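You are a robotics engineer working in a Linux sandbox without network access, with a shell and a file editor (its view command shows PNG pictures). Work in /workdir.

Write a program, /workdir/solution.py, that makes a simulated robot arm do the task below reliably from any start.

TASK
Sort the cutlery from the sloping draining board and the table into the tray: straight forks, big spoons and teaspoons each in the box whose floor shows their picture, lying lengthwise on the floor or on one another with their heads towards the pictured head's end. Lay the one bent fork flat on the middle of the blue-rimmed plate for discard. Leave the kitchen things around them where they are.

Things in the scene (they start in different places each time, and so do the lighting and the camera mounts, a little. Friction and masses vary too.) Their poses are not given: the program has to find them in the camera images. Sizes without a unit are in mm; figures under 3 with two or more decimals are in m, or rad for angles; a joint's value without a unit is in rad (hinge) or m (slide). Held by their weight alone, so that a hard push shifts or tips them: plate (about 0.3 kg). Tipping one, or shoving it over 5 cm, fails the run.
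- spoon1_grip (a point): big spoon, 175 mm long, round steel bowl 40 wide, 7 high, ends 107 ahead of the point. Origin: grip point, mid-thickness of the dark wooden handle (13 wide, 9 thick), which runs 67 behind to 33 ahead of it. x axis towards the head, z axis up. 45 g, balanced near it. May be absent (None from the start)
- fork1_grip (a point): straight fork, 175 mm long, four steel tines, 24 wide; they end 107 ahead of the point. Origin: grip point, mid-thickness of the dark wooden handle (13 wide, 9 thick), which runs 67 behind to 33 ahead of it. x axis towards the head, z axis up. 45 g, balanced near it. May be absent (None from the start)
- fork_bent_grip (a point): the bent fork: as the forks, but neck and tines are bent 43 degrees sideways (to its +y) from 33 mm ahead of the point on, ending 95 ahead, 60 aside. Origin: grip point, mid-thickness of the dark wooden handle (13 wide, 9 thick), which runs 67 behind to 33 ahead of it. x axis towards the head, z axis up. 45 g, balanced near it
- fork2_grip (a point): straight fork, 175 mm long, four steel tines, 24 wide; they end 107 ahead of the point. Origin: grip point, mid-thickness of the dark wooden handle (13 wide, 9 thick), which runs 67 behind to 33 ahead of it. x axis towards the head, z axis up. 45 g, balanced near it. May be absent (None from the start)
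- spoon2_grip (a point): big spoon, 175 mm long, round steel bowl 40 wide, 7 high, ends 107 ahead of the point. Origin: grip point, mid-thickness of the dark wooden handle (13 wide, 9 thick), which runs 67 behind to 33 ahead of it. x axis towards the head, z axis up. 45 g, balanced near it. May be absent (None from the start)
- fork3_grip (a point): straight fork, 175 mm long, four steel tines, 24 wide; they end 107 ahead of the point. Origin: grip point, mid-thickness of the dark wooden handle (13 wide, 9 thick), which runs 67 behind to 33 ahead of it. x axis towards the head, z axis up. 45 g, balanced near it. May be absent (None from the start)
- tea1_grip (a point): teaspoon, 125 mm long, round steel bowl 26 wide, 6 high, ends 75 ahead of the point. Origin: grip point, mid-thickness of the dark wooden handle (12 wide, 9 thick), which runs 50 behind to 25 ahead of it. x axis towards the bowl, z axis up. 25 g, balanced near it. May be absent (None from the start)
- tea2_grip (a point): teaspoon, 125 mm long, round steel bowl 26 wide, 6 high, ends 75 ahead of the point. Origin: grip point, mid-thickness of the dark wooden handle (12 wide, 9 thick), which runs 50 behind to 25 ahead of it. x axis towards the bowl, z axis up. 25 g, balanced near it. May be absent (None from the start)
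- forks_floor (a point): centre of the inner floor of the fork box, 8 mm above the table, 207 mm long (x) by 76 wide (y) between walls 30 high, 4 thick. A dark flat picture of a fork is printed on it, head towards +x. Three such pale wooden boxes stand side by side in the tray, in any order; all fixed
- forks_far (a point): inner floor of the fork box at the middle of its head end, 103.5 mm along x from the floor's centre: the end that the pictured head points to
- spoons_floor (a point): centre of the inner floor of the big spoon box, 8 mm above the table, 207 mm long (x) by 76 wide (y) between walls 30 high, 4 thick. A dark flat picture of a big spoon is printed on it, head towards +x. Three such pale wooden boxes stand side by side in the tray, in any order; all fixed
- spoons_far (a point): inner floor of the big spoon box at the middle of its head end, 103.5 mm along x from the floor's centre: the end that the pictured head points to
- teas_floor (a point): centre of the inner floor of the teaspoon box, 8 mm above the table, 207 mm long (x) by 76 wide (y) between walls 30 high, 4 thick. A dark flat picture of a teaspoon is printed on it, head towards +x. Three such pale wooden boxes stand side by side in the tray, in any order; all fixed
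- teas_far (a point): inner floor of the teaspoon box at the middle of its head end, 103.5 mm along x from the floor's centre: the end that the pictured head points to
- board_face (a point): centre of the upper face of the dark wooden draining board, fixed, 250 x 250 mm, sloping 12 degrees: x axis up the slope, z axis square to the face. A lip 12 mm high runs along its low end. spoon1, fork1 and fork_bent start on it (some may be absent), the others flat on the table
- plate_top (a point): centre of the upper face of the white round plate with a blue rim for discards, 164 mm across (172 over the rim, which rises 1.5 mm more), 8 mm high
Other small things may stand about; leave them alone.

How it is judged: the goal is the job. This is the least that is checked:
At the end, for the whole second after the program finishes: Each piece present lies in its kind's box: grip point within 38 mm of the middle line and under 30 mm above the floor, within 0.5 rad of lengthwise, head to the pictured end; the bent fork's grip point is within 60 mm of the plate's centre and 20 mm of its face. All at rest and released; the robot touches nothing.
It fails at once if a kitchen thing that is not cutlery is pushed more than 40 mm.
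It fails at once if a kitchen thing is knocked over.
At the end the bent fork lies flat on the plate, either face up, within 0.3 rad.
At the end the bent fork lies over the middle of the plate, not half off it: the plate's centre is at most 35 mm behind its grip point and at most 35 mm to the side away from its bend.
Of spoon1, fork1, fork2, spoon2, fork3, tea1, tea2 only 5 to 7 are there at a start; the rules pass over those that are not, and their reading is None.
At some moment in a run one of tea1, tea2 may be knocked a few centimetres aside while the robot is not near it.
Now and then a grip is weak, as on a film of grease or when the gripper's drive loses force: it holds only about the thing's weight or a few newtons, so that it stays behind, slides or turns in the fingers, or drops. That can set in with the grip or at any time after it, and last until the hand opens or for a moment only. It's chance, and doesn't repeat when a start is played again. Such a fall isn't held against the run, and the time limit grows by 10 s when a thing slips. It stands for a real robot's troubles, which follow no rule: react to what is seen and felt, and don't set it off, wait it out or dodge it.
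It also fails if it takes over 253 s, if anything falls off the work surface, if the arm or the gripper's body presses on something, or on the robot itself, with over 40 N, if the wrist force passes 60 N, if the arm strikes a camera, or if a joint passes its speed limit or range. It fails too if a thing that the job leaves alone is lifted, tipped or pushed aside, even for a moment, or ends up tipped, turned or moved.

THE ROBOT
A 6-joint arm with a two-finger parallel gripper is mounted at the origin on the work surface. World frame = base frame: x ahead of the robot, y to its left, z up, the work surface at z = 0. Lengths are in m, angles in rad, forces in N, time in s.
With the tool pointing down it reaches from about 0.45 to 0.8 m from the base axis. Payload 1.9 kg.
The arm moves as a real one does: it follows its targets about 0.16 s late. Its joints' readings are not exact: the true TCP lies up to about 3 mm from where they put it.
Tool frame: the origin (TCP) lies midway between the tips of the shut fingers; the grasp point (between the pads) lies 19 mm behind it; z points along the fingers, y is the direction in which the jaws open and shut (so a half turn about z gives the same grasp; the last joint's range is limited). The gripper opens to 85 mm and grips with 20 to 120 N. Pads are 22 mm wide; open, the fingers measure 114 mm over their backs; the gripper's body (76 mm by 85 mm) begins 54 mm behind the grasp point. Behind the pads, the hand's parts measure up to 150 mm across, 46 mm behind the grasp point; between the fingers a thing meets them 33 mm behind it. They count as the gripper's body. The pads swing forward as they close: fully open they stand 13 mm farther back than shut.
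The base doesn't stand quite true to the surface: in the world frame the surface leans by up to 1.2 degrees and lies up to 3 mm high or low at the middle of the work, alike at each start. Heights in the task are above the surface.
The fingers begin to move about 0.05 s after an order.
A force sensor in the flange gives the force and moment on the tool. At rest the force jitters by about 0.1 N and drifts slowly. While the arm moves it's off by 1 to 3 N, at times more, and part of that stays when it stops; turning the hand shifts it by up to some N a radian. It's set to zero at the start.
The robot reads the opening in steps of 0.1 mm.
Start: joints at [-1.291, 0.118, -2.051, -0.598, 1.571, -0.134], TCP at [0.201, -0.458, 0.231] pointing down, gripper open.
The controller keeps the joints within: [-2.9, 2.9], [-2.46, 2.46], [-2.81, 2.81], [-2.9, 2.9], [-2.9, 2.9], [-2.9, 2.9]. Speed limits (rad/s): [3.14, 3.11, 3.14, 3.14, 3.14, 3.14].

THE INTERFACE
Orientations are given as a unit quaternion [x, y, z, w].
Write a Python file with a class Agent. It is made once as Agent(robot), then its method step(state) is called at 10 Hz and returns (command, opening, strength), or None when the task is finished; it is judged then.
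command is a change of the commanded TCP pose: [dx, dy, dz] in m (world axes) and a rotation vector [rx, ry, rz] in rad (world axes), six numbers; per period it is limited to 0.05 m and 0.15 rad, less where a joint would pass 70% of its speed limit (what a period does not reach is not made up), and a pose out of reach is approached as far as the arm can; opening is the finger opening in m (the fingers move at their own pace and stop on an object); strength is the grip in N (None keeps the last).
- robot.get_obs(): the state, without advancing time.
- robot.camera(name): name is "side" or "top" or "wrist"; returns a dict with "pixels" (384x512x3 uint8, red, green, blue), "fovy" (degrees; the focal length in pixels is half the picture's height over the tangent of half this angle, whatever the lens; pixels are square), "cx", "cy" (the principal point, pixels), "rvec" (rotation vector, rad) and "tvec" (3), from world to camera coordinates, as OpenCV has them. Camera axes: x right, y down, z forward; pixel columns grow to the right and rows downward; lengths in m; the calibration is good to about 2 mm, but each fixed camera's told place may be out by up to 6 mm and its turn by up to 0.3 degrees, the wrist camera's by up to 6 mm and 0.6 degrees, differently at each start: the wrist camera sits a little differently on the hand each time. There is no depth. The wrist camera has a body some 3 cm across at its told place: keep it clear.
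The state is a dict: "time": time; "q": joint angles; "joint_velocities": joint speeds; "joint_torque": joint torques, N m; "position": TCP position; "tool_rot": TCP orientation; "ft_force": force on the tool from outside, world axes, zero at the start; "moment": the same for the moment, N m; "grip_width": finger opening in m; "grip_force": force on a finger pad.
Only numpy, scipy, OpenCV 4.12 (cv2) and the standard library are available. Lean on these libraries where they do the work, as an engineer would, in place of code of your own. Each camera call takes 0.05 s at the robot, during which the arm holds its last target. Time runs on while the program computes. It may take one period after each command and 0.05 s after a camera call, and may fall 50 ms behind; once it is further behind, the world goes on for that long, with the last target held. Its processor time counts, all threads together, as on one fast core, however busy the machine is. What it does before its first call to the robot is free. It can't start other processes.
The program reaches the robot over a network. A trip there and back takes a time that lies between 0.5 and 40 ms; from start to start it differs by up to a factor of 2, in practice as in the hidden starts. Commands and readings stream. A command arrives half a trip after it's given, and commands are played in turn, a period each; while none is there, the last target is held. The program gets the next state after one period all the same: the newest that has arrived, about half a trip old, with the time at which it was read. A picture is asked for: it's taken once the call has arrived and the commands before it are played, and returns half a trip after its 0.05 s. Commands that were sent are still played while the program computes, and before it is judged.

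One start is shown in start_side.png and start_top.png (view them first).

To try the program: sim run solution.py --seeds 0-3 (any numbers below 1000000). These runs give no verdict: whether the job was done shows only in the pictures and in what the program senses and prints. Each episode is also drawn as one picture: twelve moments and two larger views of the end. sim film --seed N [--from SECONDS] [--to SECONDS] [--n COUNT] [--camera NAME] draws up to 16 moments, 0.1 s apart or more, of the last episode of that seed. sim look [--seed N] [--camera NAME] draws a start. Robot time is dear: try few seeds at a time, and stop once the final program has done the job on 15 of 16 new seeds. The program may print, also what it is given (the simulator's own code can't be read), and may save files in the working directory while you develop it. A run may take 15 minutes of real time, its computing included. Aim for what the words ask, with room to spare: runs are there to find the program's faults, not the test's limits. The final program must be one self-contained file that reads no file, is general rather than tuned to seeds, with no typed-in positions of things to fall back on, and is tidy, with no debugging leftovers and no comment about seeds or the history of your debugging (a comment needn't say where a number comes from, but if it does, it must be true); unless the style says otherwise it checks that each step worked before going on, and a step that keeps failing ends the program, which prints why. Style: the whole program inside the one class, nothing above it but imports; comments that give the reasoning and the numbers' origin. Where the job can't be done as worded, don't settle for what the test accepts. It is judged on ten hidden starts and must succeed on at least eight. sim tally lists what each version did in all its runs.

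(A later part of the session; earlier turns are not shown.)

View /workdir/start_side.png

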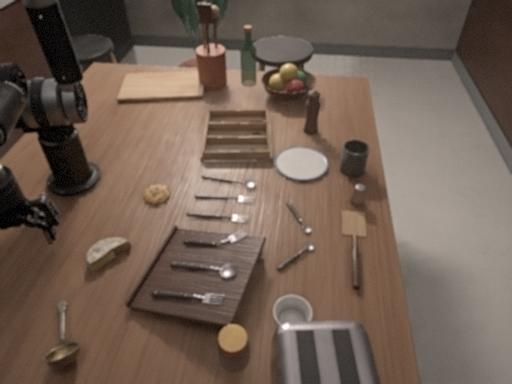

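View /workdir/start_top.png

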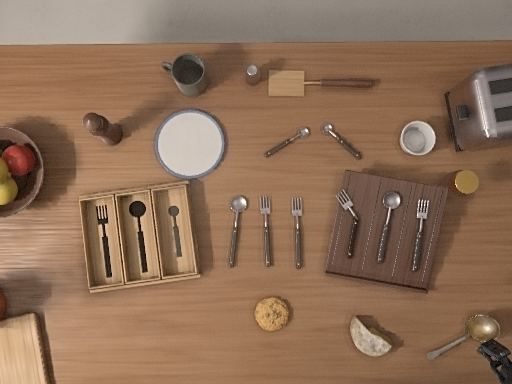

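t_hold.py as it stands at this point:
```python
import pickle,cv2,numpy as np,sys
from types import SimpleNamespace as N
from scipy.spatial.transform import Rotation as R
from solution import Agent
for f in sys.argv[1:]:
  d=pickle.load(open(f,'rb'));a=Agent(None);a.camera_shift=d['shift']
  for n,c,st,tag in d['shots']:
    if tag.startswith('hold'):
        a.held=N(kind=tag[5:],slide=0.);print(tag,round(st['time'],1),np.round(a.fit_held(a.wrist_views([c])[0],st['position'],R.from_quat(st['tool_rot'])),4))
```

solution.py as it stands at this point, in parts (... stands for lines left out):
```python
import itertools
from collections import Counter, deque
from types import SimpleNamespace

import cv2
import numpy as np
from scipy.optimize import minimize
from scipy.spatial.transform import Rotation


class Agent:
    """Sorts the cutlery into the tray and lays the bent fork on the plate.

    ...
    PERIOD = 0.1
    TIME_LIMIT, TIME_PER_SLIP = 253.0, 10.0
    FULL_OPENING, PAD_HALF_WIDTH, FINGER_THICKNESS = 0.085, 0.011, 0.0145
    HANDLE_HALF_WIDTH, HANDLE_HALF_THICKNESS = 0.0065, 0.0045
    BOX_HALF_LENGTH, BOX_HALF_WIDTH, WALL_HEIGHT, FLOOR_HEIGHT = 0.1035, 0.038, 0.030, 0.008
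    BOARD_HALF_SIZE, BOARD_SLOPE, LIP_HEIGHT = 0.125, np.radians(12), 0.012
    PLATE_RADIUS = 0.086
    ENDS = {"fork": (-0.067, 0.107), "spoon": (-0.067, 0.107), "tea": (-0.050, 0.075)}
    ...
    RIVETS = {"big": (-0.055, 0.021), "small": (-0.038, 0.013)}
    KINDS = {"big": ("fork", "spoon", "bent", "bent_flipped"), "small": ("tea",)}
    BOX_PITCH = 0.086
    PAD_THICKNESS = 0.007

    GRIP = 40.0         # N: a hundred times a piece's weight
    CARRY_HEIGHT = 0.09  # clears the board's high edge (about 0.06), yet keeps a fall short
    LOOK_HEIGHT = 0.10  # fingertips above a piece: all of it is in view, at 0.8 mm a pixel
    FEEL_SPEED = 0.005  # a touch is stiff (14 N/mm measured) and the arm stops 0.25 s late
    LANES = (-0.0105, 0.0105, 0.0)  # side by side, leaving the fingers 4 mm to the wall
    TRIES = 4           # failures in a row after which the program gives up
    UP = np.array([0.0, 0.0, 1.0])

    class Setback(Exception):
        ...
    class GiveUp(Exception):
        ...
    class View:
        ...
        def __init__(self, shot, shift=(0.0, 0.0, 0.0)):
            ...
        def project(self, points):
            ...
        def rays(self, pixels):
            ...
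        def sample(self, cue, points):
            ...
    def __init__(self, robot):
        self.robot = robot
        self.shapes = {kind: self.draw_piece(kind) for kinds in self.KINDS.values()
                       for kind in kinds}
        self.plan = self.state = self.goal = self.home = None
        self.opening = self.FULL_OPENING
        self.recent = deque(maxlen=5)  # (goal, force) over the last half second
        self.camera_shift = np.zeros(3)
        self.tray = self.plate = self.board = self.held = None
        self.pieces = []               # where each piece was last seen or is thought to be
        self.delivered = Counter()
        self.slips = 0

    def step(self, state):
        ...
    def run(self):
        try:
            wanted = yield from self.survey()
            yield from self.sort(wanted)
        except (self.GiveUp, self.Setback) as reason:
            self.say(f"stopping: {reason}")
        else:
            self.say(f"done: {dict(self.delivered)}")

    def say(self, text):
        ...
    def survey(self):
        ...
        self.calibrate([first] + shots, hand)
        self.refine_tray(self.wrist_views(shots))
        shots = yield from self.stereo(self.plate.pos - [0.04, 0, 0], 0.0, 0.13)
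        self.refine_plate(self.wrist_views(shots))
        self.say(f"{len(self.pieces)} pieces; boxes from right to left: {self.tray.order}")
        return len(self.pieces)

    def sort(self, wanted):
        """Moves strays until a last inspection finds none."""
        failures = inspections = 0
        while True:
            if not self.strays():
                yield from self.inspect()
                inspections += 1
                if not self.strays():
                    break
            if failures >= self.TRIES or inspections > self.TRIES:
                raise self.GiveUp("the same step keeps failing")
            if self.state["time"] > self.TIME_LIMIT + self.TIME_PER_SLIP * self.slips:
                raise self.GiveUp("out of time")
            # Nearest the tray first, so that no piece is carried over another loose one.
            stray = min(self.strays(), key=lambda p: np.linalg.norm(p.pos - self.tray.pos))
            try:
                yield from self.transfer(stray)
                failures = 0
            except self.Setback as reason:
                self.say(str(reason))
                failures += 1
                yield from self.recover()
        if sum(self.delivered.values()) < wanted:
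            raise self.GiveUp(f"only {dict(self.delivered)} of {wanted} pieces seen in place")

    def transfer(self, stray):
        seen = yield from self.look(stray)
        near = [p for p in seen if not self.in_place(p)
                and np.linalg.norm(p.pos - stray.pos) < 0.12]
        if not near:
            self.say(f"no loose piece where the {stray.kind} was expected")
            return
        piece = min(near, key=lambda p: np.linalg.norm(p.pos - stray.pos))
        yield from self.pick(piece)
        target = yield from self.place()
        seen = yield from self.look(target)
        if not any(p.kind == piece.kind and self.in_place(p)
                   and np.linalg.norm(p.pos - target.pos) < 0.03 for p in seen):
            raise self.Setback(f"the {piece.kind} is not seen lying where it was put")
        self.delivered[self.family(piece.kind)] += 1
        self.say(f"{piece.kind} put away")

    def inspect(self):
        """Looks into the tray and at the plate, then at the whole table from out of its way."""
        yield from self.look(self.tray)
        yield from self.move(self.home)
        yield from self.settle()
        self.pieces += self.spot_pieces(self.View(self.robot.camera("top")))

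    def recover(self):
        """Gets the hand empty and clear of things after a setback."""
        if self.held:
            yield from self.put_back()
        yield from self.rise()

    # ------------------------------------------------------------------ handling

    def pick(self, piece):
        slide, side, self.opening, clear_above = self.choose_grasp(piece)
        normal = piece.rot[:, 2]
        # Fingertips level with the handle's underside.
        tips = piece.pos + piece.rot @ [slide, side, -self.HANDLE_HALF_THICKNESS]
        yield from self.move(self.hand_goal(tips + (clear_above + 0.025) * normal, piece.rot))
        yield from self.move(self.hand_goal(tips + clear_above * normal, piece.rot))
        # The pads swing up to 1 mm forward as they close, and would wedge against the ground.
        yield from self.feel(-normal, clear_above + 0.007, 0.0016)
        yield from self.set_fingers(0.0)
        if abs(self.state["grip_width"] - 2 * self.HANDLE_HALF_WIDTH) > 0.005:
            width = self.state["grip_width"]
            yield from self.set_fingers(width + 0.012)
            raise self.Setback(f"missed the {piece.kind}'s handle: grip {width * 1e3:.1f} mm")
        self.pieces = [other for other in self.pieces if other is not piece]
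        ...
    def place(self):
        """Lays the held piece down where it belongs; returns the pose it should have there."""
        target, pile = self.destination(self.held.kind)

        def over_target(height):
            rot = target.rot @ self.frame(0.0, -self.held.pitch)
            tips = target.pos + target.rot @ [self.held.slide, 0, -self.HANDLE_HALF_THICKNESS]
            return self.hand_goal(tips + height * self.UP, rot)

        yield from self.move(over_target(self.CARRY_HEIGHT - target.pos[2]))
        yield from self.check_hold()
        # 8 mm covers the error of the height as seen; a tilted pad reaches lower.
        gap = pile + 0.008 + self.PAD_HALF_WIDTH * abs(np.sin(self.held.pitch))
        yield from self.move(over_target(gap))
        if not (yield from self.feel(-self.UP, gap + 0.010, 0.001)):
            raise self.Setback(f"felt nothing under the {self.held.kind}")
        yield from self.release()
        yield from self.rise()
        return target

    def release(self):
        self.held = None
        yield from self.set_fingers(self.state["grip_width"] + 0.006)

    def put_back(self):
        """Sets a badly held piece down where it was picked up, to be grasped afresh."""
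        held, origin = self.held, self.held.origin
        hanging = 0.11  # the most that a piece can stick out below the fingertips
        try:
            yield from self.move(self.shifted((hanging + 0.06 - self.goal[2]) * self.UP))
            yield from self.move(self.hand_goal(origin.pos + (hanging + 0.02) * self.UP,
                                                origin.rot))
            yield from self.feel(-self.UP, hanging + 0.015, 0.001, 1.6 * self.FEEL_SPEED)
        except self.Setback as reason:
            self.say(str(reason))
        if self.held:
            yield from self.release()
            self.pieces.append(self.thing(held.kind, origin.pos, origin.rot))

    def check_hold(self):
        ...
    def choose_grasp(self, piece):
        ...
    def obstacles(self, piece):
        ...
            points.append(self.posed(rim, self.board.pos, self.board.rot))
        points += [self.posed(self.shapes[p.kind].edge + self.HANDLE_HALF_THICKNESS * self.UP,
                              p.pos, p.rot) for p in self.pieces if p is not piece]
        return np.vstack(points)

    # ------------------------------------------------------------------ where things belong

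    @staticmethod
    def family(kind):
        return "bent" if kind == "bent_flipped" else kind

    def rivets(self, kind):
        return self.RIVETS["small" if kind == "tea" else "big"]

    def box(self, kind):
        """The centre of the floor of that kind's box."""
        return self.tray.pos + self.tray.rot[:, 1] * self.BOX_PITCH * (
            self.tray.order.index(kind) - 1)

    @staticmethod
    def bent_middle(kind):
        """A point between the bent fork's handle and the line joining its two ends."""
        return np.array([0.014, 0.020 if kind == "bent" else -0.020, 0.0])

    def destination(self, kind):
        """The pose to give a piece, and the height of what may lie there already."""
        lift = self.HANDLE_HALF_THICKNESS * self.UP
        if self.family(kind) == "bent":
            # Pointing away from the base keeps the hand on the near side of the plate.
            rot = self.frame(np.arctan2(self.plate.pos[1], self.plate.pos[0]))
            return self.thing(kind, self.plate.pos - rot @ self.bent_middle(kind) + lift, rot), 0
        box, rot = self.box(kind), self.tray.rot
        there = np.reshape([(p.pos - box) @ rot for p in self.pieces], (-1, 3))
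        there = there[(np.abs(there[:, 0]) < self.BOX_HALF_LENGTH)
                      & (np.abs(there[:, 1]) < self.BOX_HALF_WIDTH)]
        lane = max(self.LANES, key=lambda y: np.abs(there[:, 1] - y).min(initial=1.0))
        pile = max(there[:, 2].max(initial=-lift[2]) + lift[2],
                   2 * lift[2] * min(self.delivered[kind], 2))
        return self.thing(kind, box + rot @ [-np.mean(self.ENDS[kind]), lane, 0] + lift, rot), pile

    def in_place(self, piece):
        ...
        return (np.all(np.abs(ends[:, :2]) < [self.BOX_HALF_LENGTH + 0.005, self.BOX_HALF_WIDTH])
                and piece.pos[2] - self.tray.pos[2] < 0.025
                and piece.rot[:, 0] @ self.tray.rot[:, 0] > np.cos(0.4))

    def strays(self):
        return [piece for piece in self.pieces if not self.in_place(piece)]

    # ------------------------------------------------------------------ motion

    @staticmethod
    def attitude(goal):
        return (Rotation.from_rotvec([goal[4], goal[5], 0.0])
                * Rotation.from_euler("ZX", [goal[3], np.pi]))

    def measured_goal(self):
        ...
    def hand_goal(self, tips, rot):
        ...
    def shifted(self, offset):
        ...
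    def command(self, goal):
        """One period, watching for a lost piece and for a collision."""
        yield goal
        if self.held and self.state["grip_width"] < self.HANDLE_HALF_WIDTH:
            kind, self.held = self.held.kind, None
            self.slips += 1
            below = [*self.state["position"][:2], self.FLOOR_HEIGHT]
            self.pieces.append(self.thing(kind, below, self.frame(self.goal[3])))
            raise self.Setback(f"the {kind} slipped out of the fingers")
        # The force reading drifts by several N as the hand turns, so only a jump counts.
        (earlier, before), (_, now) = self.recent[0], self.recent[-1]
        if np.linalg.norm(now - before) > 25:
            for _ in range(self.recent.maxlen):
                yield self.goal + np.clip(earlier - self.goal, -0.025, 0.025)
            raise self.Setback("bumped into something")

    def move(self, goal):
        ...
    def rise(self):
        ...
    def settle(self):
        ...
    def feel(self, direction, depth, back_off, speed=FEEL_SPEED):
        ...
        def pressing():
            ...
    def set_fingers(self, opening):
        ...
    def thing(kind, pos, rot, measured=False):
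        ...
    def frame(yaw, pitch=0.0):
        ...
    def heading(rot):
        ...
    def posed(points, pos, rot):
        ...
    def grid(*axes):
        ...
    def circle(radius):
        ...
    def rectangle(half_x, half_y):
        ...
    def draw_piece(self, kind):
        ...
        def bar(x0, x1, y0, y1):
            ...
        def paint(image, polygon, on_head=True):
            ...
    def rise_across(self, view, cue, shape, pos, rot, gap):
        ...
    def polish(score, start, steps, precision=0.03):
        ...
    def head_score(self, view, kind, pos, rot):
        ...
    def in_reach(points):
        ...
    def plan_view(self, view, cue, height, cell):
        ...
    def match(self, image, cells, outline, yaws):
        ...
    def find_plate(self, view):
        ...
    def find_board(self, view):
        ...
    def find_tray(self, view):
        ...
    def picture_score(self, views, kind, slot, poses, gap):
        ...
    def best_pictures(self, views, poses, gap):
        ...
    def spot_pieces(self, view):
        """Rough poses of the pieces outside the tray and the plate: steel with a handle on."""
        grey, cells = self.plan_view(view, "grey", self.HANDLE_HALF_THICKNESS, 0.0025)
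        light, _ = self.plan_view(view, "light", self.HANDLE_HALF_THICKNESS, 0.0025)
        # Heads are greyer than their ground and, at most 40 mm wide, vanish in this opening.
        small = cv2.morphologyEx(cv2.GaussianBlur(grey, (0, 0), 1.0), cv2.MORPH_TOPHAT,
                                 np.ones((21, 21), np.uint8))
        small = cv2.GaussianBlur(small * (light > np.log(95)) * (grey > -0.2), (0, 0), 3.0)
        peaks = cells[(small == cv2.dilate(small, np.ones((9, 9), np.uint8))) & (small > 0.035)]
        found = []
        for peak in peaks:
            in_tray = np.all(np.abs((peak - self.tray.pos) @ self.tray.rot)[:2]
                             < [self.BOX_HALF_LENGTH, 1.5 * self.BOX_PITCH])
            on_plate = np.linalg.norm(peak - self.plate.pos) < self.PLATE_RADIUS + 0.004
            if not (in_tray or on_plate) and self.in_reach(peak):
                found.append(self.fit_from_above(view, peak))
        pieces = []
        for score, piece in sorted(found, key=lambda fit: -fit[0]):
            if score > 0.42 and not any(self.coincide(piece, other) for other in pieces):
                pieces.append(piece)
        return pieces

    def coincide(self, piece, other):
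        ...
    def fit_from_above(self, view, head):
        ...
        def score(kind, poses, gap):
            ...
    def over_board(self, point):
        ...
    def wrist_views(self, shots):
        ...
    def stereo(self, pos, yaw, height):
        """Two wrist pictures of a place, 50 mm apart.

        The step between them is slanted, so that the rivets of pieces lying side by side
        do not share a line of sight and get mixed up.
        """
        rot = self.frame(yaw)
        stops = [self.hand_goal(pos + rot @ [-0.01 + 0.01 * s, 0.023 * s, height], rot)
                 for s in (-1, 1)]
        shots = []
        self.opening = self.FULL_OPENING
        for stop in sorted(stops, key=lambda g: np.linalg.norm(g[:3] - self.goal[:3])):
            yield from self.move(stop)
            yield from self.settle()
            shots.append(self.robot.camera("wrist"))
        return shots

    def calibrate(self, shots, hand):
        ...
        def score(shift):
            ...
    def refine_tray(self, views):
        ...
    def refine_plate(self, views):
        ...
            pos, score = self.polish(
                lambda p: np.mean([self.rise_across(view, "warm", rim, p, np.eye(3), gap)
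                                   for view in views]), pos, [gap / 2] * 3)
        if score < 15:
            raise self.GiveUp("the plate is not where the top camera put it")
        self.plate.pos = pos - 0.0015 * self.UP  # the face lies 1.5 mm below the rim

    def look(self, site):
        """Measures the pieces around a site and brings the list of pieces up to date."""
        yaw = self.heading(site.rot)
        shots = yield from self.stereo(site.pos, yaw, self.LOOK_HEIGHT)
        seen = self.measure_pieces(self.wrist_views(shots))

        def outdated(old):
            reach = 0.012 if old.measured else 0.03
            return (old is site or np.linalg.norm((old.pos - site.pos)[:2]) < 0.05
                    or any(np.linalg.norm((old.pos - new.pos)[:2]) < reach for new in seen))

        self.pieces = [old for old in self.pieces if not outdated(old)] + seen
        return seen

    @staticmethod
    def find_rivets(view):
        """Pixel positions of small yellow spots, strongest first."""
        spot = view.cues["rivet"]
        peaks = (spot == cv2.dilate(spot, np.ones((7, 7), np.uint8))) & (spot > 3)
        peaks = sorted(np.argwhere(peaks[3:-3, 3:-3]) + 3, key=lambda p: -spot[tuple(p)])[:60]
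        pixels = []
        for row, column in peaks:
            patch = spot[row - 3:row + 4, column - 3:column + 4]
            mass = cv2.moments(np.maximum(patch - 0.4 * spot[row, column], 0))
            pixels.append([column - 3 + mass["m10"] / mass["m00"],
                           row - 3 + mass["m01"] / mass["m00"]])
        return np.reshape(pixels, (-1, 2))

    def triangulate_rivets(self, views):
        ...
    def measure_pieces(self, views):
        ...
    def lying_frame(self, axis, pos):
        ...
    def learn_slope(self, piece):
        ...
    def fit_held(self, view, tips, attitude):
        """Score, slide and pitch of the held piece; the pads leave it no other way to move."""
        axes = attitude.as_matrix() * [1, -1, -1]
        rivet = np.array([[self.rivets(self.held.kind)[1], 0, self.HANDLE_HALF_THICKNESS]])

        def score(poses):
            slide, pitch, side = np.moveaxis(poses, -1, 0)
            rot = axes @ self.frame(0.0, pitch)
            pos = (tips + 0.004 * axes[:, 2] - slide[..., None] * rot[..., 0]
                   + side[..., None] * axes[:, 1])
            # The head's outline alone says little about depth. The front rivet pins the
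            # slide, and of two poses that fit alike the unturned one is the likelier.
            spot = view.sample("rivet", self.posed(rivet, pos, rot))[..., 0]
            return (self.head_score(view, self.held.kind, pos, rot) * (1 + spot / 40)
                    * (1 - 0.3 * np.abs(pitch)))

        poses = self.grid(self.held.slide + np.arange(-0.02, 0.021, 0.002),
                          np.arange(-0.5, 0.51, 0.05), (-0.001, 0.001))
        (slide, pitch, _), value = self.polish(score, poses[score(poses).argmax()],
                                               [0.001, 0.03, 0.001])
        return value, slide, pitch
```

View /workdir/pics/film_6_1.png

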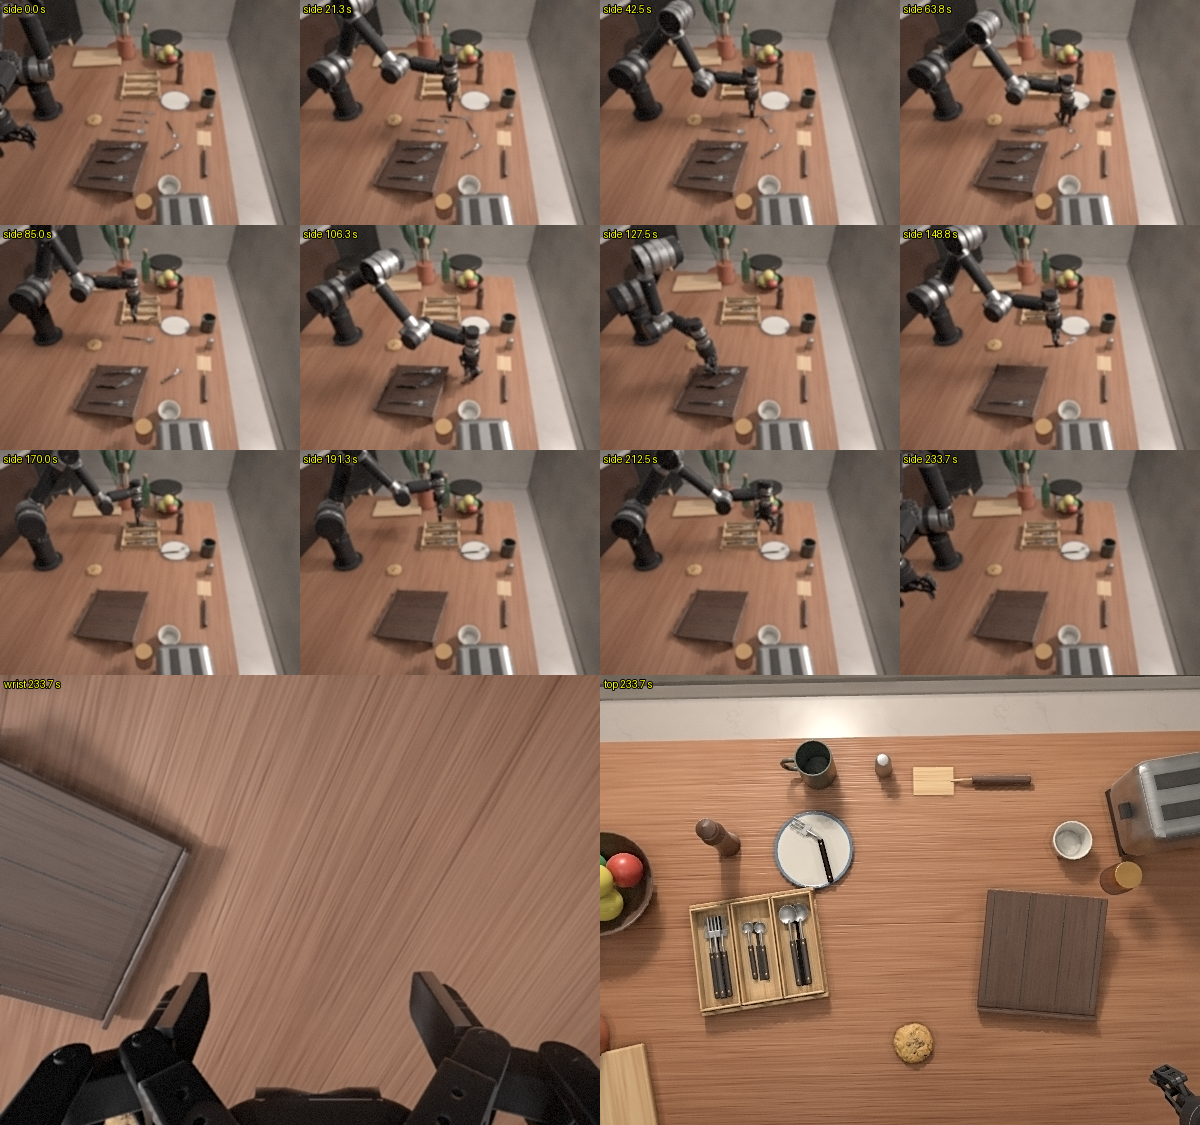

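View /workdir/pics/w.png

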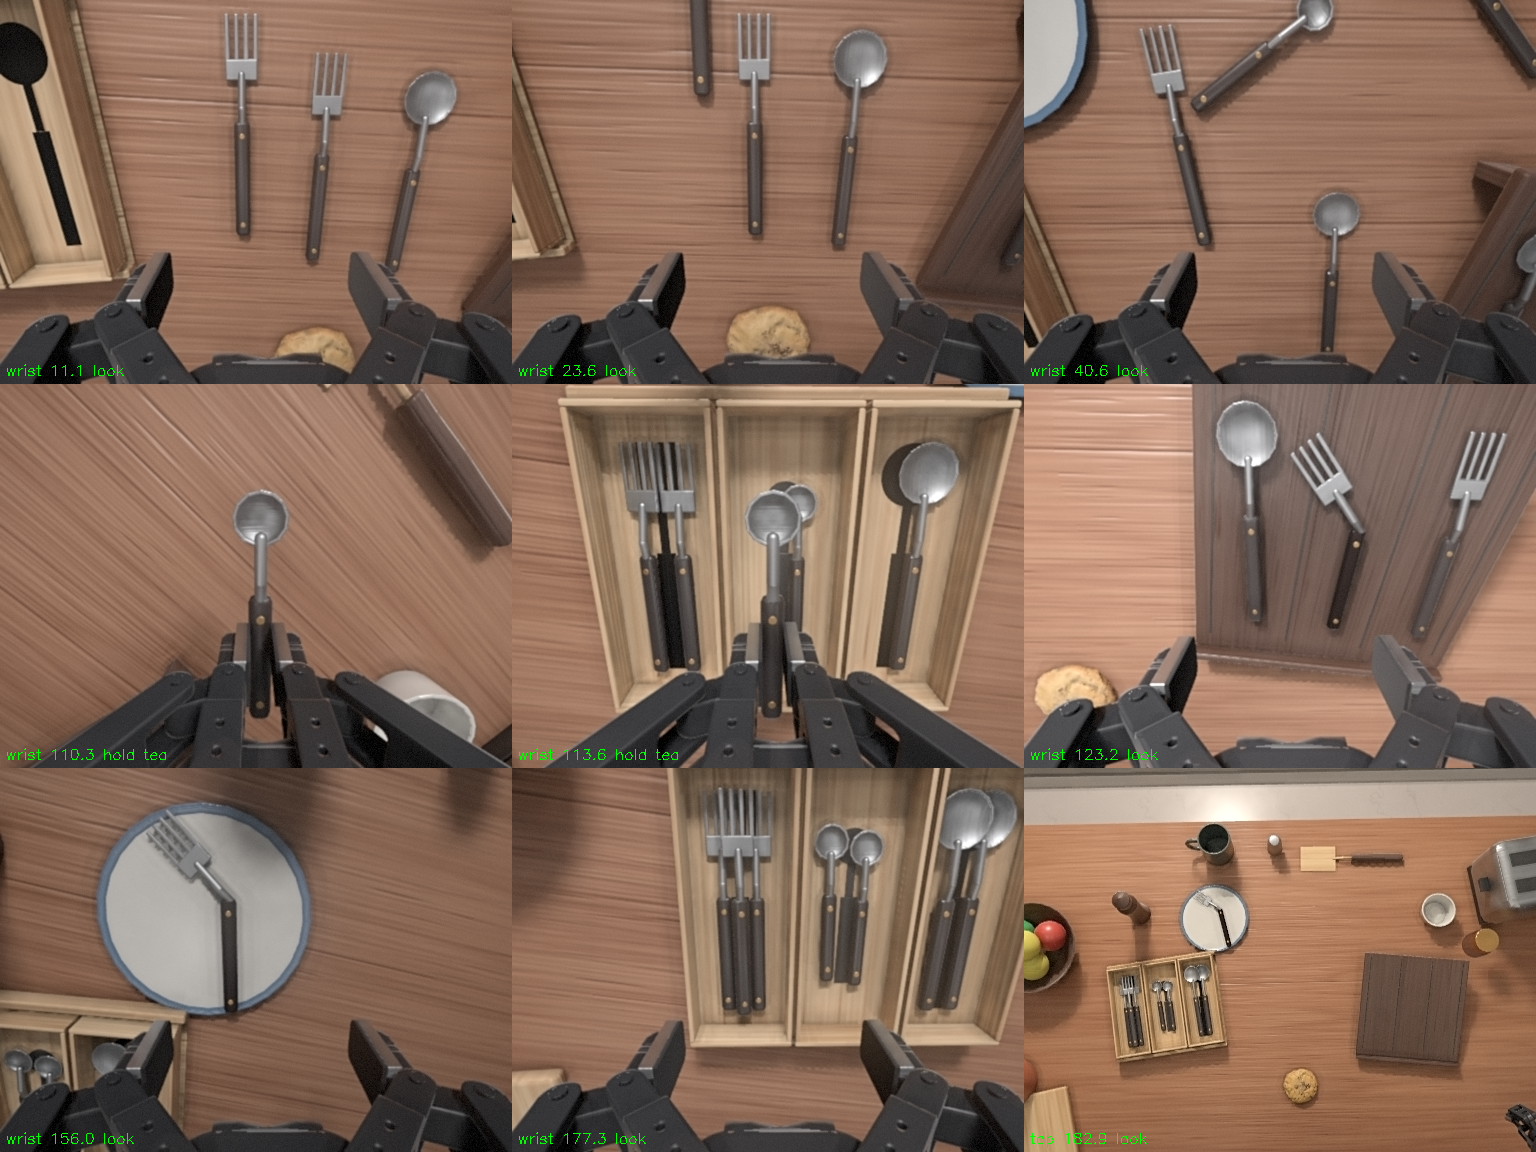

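```bash
cd /workdir; cat > v8.py <<'E'
import pickle,cv2,numpy as np,sys
from solution import Agent
d=pickle.load(open('d/run_9219330434.pkl','rb'));a=Agent(None);a.camera_shift=d['shift'];a.tray=d['tray'];a.plate=d['plate'];a.board=d['board']
S=d['shots']
for t in (11.1,123.2,100.7):
    i=min(range(len(S)),key=lambda i:abs(S[i][2]['time']-t)); V=a.wrist_views([S[i-1][1],S[i][1]])
    for v in V:
        r=a.find_rivets(v); print([(int(u),int(w),round(float(v.cues['rivet'][int(round(w)),int(round(u))]),1)) for u,w in r])
    print([(p*1e3).round().tolist() for p,_ in a.triangulate_rivets(V)])
    print(V[1].rgb[154:159,322:328].round().reshape(-1,3)[::2].tolist() if t<12 else '')
top=[s for s in S if s[0]=='top'][1]; v=a.View(top[1]); f=a.fit_from_above
def ff(*k): r=f(*k); print(k[1].round(3),round(r[0],2),r[1].kind,r[1].pos.round(3)); return r
a.fit_from_above=ff; a.spot_pieces(v)
for st,g,o in d['trace']:
    if 14.1<st['time']<15.8 or 44.1<st['time']<45.6 or 26.8<st['time']<28.2: print('%.1f'%st['time'],(st['position']*1e3).round(1),(g[2]*1e3).round(1),st['ft_force'].round(1),round(st['grip_width']*1e3,1),round(st['grip_force'],1))
E
python3 v8.py
```

```text
[(349, 367, 6.1), (298, 161, 6.0), (362, 347, 5.6), (374, 191, 5.4), (462, 205, 4.9), (294, 245, 4.9), (130, 268, 4.7), (329, 359, 4.2), (110, 298, 4.0), (101, 114, 3.8), (85, 116, 3.5), (440, 281, 3.6), (138, 260, 3.5), (109, 151, 3.4), (94, 153, 3.3), (102, 302, 3.3), (101, 379, 3.0), (178, 292, 3.0)]
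[(241, 135, 6.9), (242, 224, 6.0), (412, 182, 6.0), (321, 167, 5.8), (281, 351, 5.5), (313, 250, 4.8), (348, 367, 4.5), (394, 262, 4.2), (305, 349, 4.2), (35, 86, 4.0), (326, 358, 4.0), (19, 87, 3.6), (126, 273, 3.5), (47, 44, 3.3), (340, 337, 3.2), (31, 127, 2.9), (47, 126, 3.2), (102, 379, 3.0), (189, 367, 2.9)]
[[506.0, 43.0, 3.0], [483.0, -23.0, 3.0], [474.0, -100.0, 2.0], [429.0, 39.0, 3.0], [535.0, 198.0, 6.0], [533.0, 210.0, 5.0], [398.0, -100.0, 2.0], [505.0, 196.0, 3.0], [504.0, 206.0, 6.0], [376.0, 143.0, 6.0]]
[[122.0, 113.0, 110.0], [123.0, 113.0, 110.0], [89.0, 75.0, 69.0], [129.0, 120.0, 117.0], [121.0, 112.0, 109.0], [88.0, 74.0, 69.0], [118.0, 108.0, 106.0], [108.0, 98.0, 95.0], [85.0, 72.0, 67.0], [99.0, 89.0, 86.0], [93.0, 83.0, 80.0], [80.0, 66.0, 61.0], [85.0, 75.0, 72.0], [84.0, 74.0, 70.0], [82.0, 69.0, 64.0]]
[(72, 319, 7.2), (285, 173, 7.5), (387, 185, 7.4), (102, 301, 6.7), (477, 194, 6.5), (89, 314, 5.7), (65, 311, 5.5), (281, 247, 4.5), (443, 263, 3.8), (457, 317, 3.8), (348, 367, 3.6), (426, 377, 3.5), (102, 379, 3.3), (367, 338, 3.2), (161, 330, 3.0), (189, 367, 3.1), (74, 305, 3.0)]
[(331, 160, 9.2), (226, 147, 8.6), (425, 169, 7.5), (73, 319, 6.1), (311, 236, 6.1), (230, 227, 6.0), (86, 314, 5.9), (23, 325, 5.7), (397, 244, 4.8), (64, 310, 4.7), (348, 368, 3.8), (69, 288, 3.8), (426, 377, 3.8), (16, 306, 3.7), (34, 316, 3.7), (44, 311, 3.6), (457, 317, 3.6), (161, 330, 3.3), (189, 367, 3.4), (53, 284, 3.3), (367, 338, 3.1), (24, 291, 3.1), (207, 359, 3.1), (326, 358, 3.1), (176, 279, 3.0)]
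[[470.0, -237.0, 42.0], [461.0, -318.0, 41.0], [327.0, -63.0, 18.0], [455.0, -393.0, 41.0], [366.0, -87.0, 80.0], [396.0, -238.0, 28.0], [380.0, -390.0, 25.0]]

[(177, 169, 7.4), (72, 168, 6.8), (427, 377, 6.6), (181, 227, 6.2), (342, 6, 6.0), (283, 167, 5.9), (89, 252, 5.5), (280, 251, 4.7), (60, 123, 4.4), (50, 149, 4.1), (174, 293, 3.9), (47, 131, 3.7), (81, 100, 3.6), (38, 168, 3.5), (112, 295, 3.5), (325, 5, 3.2), (77, 72, 3.3), (64, 149, 3.3), (75, 65, 3.2), (121, 281, 3.2), (156, 123, 3.1), (79, 84, 3.1), (102, 379, 2.9)]
[(118, 145, 7.5), (126, 206, 6.6), (227, 143, 6.4), (11, 144, 6.4), (34, 232, 5.8), (229, 231, 5.8), (426, 377, 4.2), (176, 273, 4.0), (11, 79, 3.6), (28, 152, 3.5), (127, 273, 3.5), (36, 188, 3.5), (32, 172, 3.4), (7, 64, 3.4), (37, 194, 3.4), (34, 177, 3.4), (40, 205, 3.3), (45, 225, 3.3), (24, 137, 3.3), (13, 89, 3.3), (43, 221, 3.3), (96, 99, 3.1), (145, 259, 3.1), (100, 124, 3.1)]
[[479.0, 276.0, 15.0], [470.0, 358.0, 15.0], [428.0, 269.0, 14.0], [492.0, 190.0, 14.0], [394.0, 347.0, 15.0], [416.0, 180.0, 12.0], [512.0, 296.0, 5.0]]

[ 0.698 -0.425  0.004] 0.19 tea [ 0.673 -0.482  0.004]
[ 0.663 -0.388  0.004] 0.14 bent [ 0.631 -0.441  0.004]
[ 0.738 -0.388  0.004] 0.16 spoon [ 0.687 -0.461  0.004]
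[ 0.698 -0.35   0.004] 0.13 bent_flipped [ 0.642 -0.369  0.004]
[0.693 0.26  0.004] 0.48 bent_flipped [0.63  0.226 0.004]
[0.543 0.575 0.004] 0.26 tea [0.602 0.597 0.004]
14.1 [484.6  42.2  -2.4] -4.3 [1.5 4.8 0.4] 30.0 0.0
14.2 [484.6  42.2  -2.9] -4.8 [1.7 5.  0.6] 30.0 0.0
14.3 [484.6  42.2  -3.4] -5.3 [1.4 4.9 0.6] 30.0 0.0
14.4 [484.6  42.2  -3.9] -2.2 [-0.7  4.9  3.8] 30.0 1.9
14.5 [484.7  42.2  -3.9] -2.2 [-9.5  5.1 13.7] 30.0 6.6
14.6 [484.7  42.2  -3.9] -2.2 [-9.5  5.1 12. ] 30.0 5.8
14.7 [484.9  42.1  -3.4] -2.2 [1.4 4.6 0.6] 30.0 0.0
14.8 [484.8  42.2  -2.9] -2.2 [1.7 4.8 0.3] 28.6 0.0
14.9 [485.   42.2  -2.2] -2.2 [ 1.2  4.8 -0. ] 14.2 0.0
15.0 [485.1  42.2  -1.8] -2.2 [ 1.8  4.6 -0.1] 11.4 43.5
15.1 [485.1  42.2  -1.7] 0.9 [ 1.6  4.5 -0.3] 11.4 43.5
15.2 [485.1  42.1  -1.5] 8.3 [ 1.6  4.7 -0.6] 11.8 35.3
15.3 [ 4.853e+02  4.220e+01 -2.000e-01] 17.2 [ 1.7  4.4 -1.4] 12.1 25.3
15.4 [485.2  42.1   4. ] 24.6 [ 1.9  4.4 -0.5] 12.1 24.8
15.5 [485.1  42.1  11.1] 27.8 [ 1.3  4.8 -1. ] 12.1 24.8
15.6 [485.3  42.1  19.2] 31.2 [ 1.1  4.5 -1. ] 12.1 24.8
15.7 [485.5  42.1  25.4] 40.1 [ 1.5  5.4 -0.9] 12.1 24.8
26.9 [462.1 -23.7  -4.5] -6.4 [1.3 4.5 1. ] 30.0 0.3
27.0 [462.3 -23.7  -4.6] -3.3 [-9.6  6.4 15.8] 30.0 7.7
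27.1 [462.4 -23.7  -4.7] -3.3 [-16.7   7.2  23.4] 30.0 11.6
27.2 [462.4 -23.7  -4.7] -3.3 [-16.6   7.1  19.8] 30.0 9.7
27.3 [462.6 -23.8  -4.3] -3.3 [1.8 4.7 0.2] 30.0 0.0
27.4 [462.3 -23.7  -4.1] -3.3 [1.6 4.7 0.1] 28.6 0.0
27.5 [462.5 -23.7  -3.4] -3.3 [ 1.4  4.5 -0. ] 14.2 0.0
27.6 [462.7 -23.8  -3. ] -3.3 [ 1.7  4.4 -0.1] 11.4 43.4
27.7 [462.7 -23.8  -2.8] -0.2 [ 1.6  4.6 -0.1] 11.4 43.4
27.8 [462.7 -23.8  -2.7] 7.2 [ 1.6  4.6 -0.1] 11.4 43.4
27.9 [462.9 -23.8  -1.4] 16.1 [ 1.7  4.8 -1. ] 11.4 43.4
28.0 [462.8 -23.8   2.8] 23.5 [ 1.9  4.7 -1. ] 11.4 43.4
28.1 [462.5 -23.8   9.9] 26.7 [ 2.2  4.8 -0.5] 11.4 43.4
28.2 [462.8 -23.8  18.1] 30.2 [ 1.5  4.8 -0.5] 11.4 43.4
44.2 [578.   22.5  -3.8] -2.5 [-14.8   5.2  18.2] 30.0 8.7
44.3 [578.   22.5  -3.8] -2.5 [-14.6   5.1  18.1] 30.0 8.7
44.4 [578.1  22.5  -3.7] -2.5 [-4.2  5.3  7.7] 30.0 3.2
44.5 [578.1  22.5  -3.7] -2.0 [-3.6  5.   5.9] 30.0 2.6
44.6 [578.1  22.4  -3.7] -2.0 [-0.3  5.   2.6] 30.0 0.9
44.7 [577.9  22.5  -3.3] -2.0 [ 1.4  4.8 -0.1] 28.6 0.0
44.8 [578.1  22.5  -2.3] -2.0 [1.5 4.8 0.1] 14.2 0.0
44.9 [578.2  22.4  -1.7] -2.0 [ 1.4  4.7 -0.3] 11.4 43.9
45.0 [578.3  22.4  -1.5] 1.1 [ 1.6  4.6 -0.3] 11.4 43.9
45.1 [578.3  22.4  -1.3] 8.6 [ 1.2  4.9 -0.4] 12.4 16.6
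45.2 [578.3  22.4   0. ] 17.4 [ 1.4  5.1 -0.6] 12.4 16.6
45.3 [578.8  22.4   4.5] 24.9 [ 1.9  5.8 -0.6] 12.4 15.9
45.4 [578.7  22.4  11.7] 28.0 [ 1.5  5.  -0.5] 12.4 15.8
45.5 [578.8  22.4  19.6] 31.4 [ 1.4  4.8 -0.2] 12.4 15.8
45.6 [578.9  22.4  25.7] 40.3 [ 1.6  4.2 -0.2] 12.4 15.8
```

```bash
cd /workdir; python3 - <<'E'
s=open('solution.py').read()
def rep(a,b):
    global s
    assert a in s,a
    s=s.replace(a,b)
def between(a,b,new):
    global s
    i=s.index(a); j=s.index(b,i); s=s[:i]+new+s[j:]
rep("from scipy.optimize import minimize","from scipy.optimize import linear_sum_assignment, minimize")
rep('''        self.delivered = Counter()
        self.slips = 0
''','''        self.falls = []                # where pieces have slipped from the fingers
        self.false_alarms = []         # where the wrist camera found nothing loose after all
''')
rep('''self.say(f"done: {dict(self.delivered)}")''','''self.say(f"done: {dict(self.sorted_pieces())}")''')
between('    def sort(self','    def recover','''    def sort(self, wanted):
        """Moves strays until a last inspection finds none."""
        failures = 0
        while True:
            # An inspection takes under 10 s.
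            if not self.strays() and self.time_left() > 12:
                yield from self.inspect(wanted)
            if not self.strays():
                break
            if failures >= self.TRIES:
                raise self.GiveUp(f"{failures} attempts in a row have failed")
            if self.time_left() < 12:
                raise self.GiveUp("no time left for another piece")
            # Nearest the tray first, so that few pieces are carried over loose ones.
            stray = min(self.strays(), key=lambda p: np.linalg.norm(p.pos - self.tray.pos))
            try:
                yield from self.transfer(stray)
                failures = 0
            except self.Setback as reason:
                self.say(str(reason))
                failures += 1
                yield from self.recover()
        if self.sorted_pieces().total() < wanted:
            raise self.GiveUp(f"of {wanted} pieces, only {dict(self.sorted_pieces())} were "
                              "seen in place, and the rest cannot be found")

    def time_left(self):
        return self.TIME_LIMIT + self.TIME_PER_SLIP * len(self.falls) - self.state["time"]

    def transfer(self, stray):
        seen = yield from self.look(stray)
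        near = [p for p in seen if not self.in_place(p)
                and np.linalg.norm(p.pos - stray.pos) < 0.12]
        if not near:
            self.say(f"no loose piece where a {stray.kind} was expected")
            self.false_alarms.append(stray.pos)
            return
        piece = min(near, key=lambda p: np.linalg.norm(p.pos - stray.pos))
        yield from self.pick(piece)
        target = yield from self.place()
        seen = yield from self.look(target)
        if not any(p.kind == piece.kind and self.in_place(p)
                   and np.linalg.norm(p.pos - target.pos) < 0.03 for p in seen):
            raise self.Setback(f"the {piece.kind} is not seen lying where it was put")
        self.say(f"{piece.kind} put away")

    def inspect(self, wanted):
        """Looks into the tray, then at the whole table from out of the top camera's way.

        If a piece is still missing, looks where pieces fell, from new sides: a finger or a
        wall may have hidden it before.
        """
        yield from self.look(self.thing("tray", self.tray.pos - 0.015 * self.tray.rot[:, 0],
                                        self.tray.rot))
        if self.strays():
            return
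        yield from self.move(self.home)
        yield from self.settle()
        for piece in self.spot_pieces(self.View(self.robot.camera("top"))):
            if sum(np.linalg.norm(piece.pos - pos) < 0.02 for pos in self.false_alarms) < 2:
                self.pieces.append(piece)
        for fall, turn in itertools.product(self.falls[::-1], (1.3, -1.3)):
            if self.strays() or self.sorted_pieces().total() >= wanted or self.time_left() < 20:
                break
            yield from self.look(self.thing(fall.kind, fall.pos, fall.rot @ self.frame(turn)))

''')
rep('''        yield from self.release()
        yield from self.rise()
        return target
''','''        yield from self.release(target)
        yield from self.rise()
        return target
''')
rep('''    def release(self):
        self.held = None
''','''    def release(self, where):
        """Lets go, opening only a little, as walls and other pieces are close."""
        self.held = None
        self.pieces.append(where)
''')
rep('''            yield from self.release()
            self.pieces.append(self.thing(held.kind, origin.pos, origin.rot))
''','''            yield from self.release(self.thing(origin.kind, origin.pos, origin.rot))
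''')
rep("held, origin = self.held, self.held.origin","origin = self.held.origin")
rep('''            return self.thing(kind, self.plate.pos - rot @ self.bent_middle(kind) + lift, rot), 0
''','''            pos = self.plate.pos - rot @ self.bent_middle(kind) + lift
            return self.thing(kind, pos, rot), 0.003  # its ends come down on the rim
''')
rep('''        pile = max(there[:, 2].max(initial=-lift[2]) + lift[2],
                   2 * lift[2] * min(self.delivered[kind], 2))
''','''        pile = there[:, 2].max(initial=-lift[2]) + lift[2]
''')
rep('''    # ------------------------------------------------------------------ motion
''','''    def sorted_pieces(self):
        return Counter(self.family(piece.kind) for piece in self.pieces if self.in_place(piece))

    # ------------------------------------------------------------------ motion
''')
rep('''            self.slips += 1
''','')
rep('''            self.pieces.append(self.thing(kind, below, self.frame(self.goal[3])))
''','''            self.falls.append(self.thing(kind, below, self.frame(self.goal[3])))
            self.pieces.append(self.falls[-1])
''')
rep('''            if score > 0.42 and not any(self.coincide(piece, other) for other in pieces):
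''','''            # Handles hardly stand out on the dark board, but do so well on the table.
            enough = 0.42 if self.over_board(piece.pos) else 0.62
            if score > enough and not any(self.coincide(piece, other) for other in pieces):
''')
between('    def look(self','    @staticmethod\n    def find_rivets','''    def look(self, site):
        """Measures the pieces around a site and brings the list of pieces up to date."""
        shots = yield from self.stereo(site.pos, self.heading(site.rot), self.LOOK_HEIGHT)
        seen = self.measure_pieces(self.wrist_views(shots))
        # Pair each piece seen with its earlier entry. A guess may have the kind wrong.
        far = 0.05
        cost = np.full((len(self.pieces), len(seen)), far)
        for (i, old), (j, new) in itertools.product(enumerate(self.pieces), enumerate(seen)):
            if old.kind == new.kind or not (old.measured or self.in_place(new)):
                cost[i, j] = min(np.linalg.norm(old.pos - new.pos), far)
        replaced = {i for i, j in zip(*linear_sum_assignment(cost)) if cost[i, j] < far}
        # Close by, a piece that is not seen has gone, unless it was in place and so may be covered.
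        self.pieces = seen + [
            old for i, old in enumerate(self.pieces) if i not in replaced
            and (self.in_place(old) or np.linalg.norm(old.pos - site.pos) > far)]
        return seen

''')
rep("(spot > 3)","(spot > 2.5)")
rep("LOOK_HEIGHT = 0.10 ","LOOK_HEIGHT = 0.11 ")
rep('''[-0.01 + 0.01 * s, 0.023 * s, height]''','''[-0.02 + 0.01 * s, 0.023 * s, height]''')
rep('''        do not share a line of sight and get mixed up.
''','''        do not share a line of sight and get mixed up. Standing 20 mm back keeps the
        handles' ends from behind the fingers.
''')
rep('''        rivet = np.array([[self.rivets(self.held.kind)[1], 0, self.HANDLE_HALF_THICKNESS]])
''','''        rivets = np.array([[x, 0, self.HANDLE_HALF_THICKNESS] for x in self.rivets(self.held.kind)])
''')
rep('''            # The head's outline alone says little about depth. The front rivet pins the
            # slide, and of two poses that fit alike the unturned one is the likelier.
            spot = view.sample("rivet", self.posed(rivet, pos, rot))[..., 0]
            return (self.head_score(view, self.held.kind, pos, rot) * (1 + spot / 40)
                    * (1 - 0.3 * np.abs(pitch)))
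''','''            # The head's outline alone says little about depth. The rivets pin the pose down,
            # and of two poses that fit alike the unturned one is the likelier.
            spots = view.sample("rivet", self.posed(rivets, pos, rot)).sum(axis=-1)
            return (self.head_score(view, self.held.kind, pos, rot) * (1 + spots / 40)
                    * (1 - 0.5 * np.abs(pitch)))
''')
open('solution.py','w').write(s)
E
python3 t_hold.py d/run_9219330434.pkl
cat > inj2.py <<'E'
Dev=Agent
class Agent(Dev):
    done=None; at=None; k=0
    rng=np.random.default_rng()
    def place(s):
        if s.done is None: s.done=[]
        kind=s.held.kind
        if kind=='spoon' and 'flip' not in s.done and FLIP:
            s.done.append('flip')
            g=s.goal.copy(); g[:3]=[.55,-.03,.16]; g[3]=0; g[4]=1.75
            yield from s.move(g); yield from s.settle()
            g=g.copy(); g[2]=.12; yield from s.move(g); yield from s.settle()
            s.held=None; s.opening=.05
            for _ in range(8): yield s.goal
            g=g.copy(); g[4]=0; g[2]=.14; yield from s.move(g)
            s.pieces.append(s.thing('spoon',[.55,-.01,0],np.eye(3)))
            raise s.Setback('test flip')
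        s.at=None
        if kind in s.tray.order and abs((s.held.origin.pos-s.tray.pos)[1])>.16:
            s.at=s.rng.uniform(s.tray.pos[1]-.13,s.box(kind)[1]-.03)
        return (yield from Dev.place(s))
    def step(s,st):
        o=Dev.step(s,st)
        if o is not None and s.held and s.at is not None and st['position'][1]>s.at-.04:
            s.at=None; s.k=2; s.say('INJECT')
        if s.k and o is not None: s.k-=1; o=(o[0],.017,o[2])
        return o
FLIP=1
E
python3 mkdev.py 1 inj2.py; sim run dev.py --seeds 2 | grep -v "feel True\|array"
```

```text
hold fork 16.8 [ 1.2294e+00 -7.0000e-04  2.4000e-03]
hold fork 29.4 [ 1.2357e+00 -3.0000e-04 -3.1000e-03]
hold fork 31.7 [ 1.3384e+00 -7.0000e-04  2.0000e-04]
hold fork 46.7 [ 1.2481e+00 -4.0000e-04  6.0000e-03]
hold fork 48.8 [ 1.2763e+00 -4.0000e-04  1.8500e-02]
hold tea 66.6 [ 1.3309e+00 -7.0000e-04  1.3900e-02]
hold tea 69.1 [ 1.3303e+00 -8.0000e-04  1.2500e-02]
hold spoon 84.0 [ 1.338e+00 -9.000e-04 -2.000e-04]
hold spoon 92.7 [ 1.3167e+00 -8.0000e-04  2.0000e-04]
hold spoon 94.1 [ 1.3583e+00 -1.0000e-03  6.8000e-03]
hold tea 110.3 [ 1.2589 -0.0019  0.0272]
hold tea 113.6 [ 1.2626 -0.0024  0.0572]
hold spoon 128.9 [ 1.3988e+00 -7.0000e-04  1.7400e-02]
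hold spoon 131.5 [ 1.2949e+00 -6.0000e-04  1.6800e-02]
hold bent 147.2 [ 1.4013e+00 -2.0000e-04  8.2000e-03]
hold bent 150.3 [ 1.0639e+00 -1.0000e-04  6.4000e-03]
hold fork 165.0 [ 1.3788e+00 -1.0000e-03  1.1000e-03]
hold fork 168.9 [ 1.3301e+00 -6.0000e-04  2.8000e-03]
seed 2: stopped at 26.19 s: the arm or the gripper's body pressed on something with over 40 N (arm forearm on cookie_near0_c0) (26.19 s, 1.51 s of it while the program computed)
  peaks (forces smoothed over 0.04 s; joint_speed as a share of its limit): {'wrist_N': 25.21, 'joint_speed': 0.7}
  printed:
    shift [-0.2 -2.9 -0.6] tray [0.4881 0.2823 0.0086] plate [0.7014 0.1276 0.0043]
       8.7 s  8 pieces; boxes from right to left: ('spoon', 'fork', 'tea')
      11.2 s     see spoon [479  46  -1] y-8 p1 0.97 | fork [466 -33   0] y0 p1 0.97 | fork [ 469 -106   -1] y-6 p1 0.87
               grasp [ 0.  0. 30. 10.]
    d/run_9219680661.pkl
      17.0 s     held 1.51 slide -0.8 pitch -0.00 w 11.4 F 43.5
      22.4 s  the arm does not reach its goal
seed 2 drawn, picture: /workdir/pics/film_7_2.png
1 run
```

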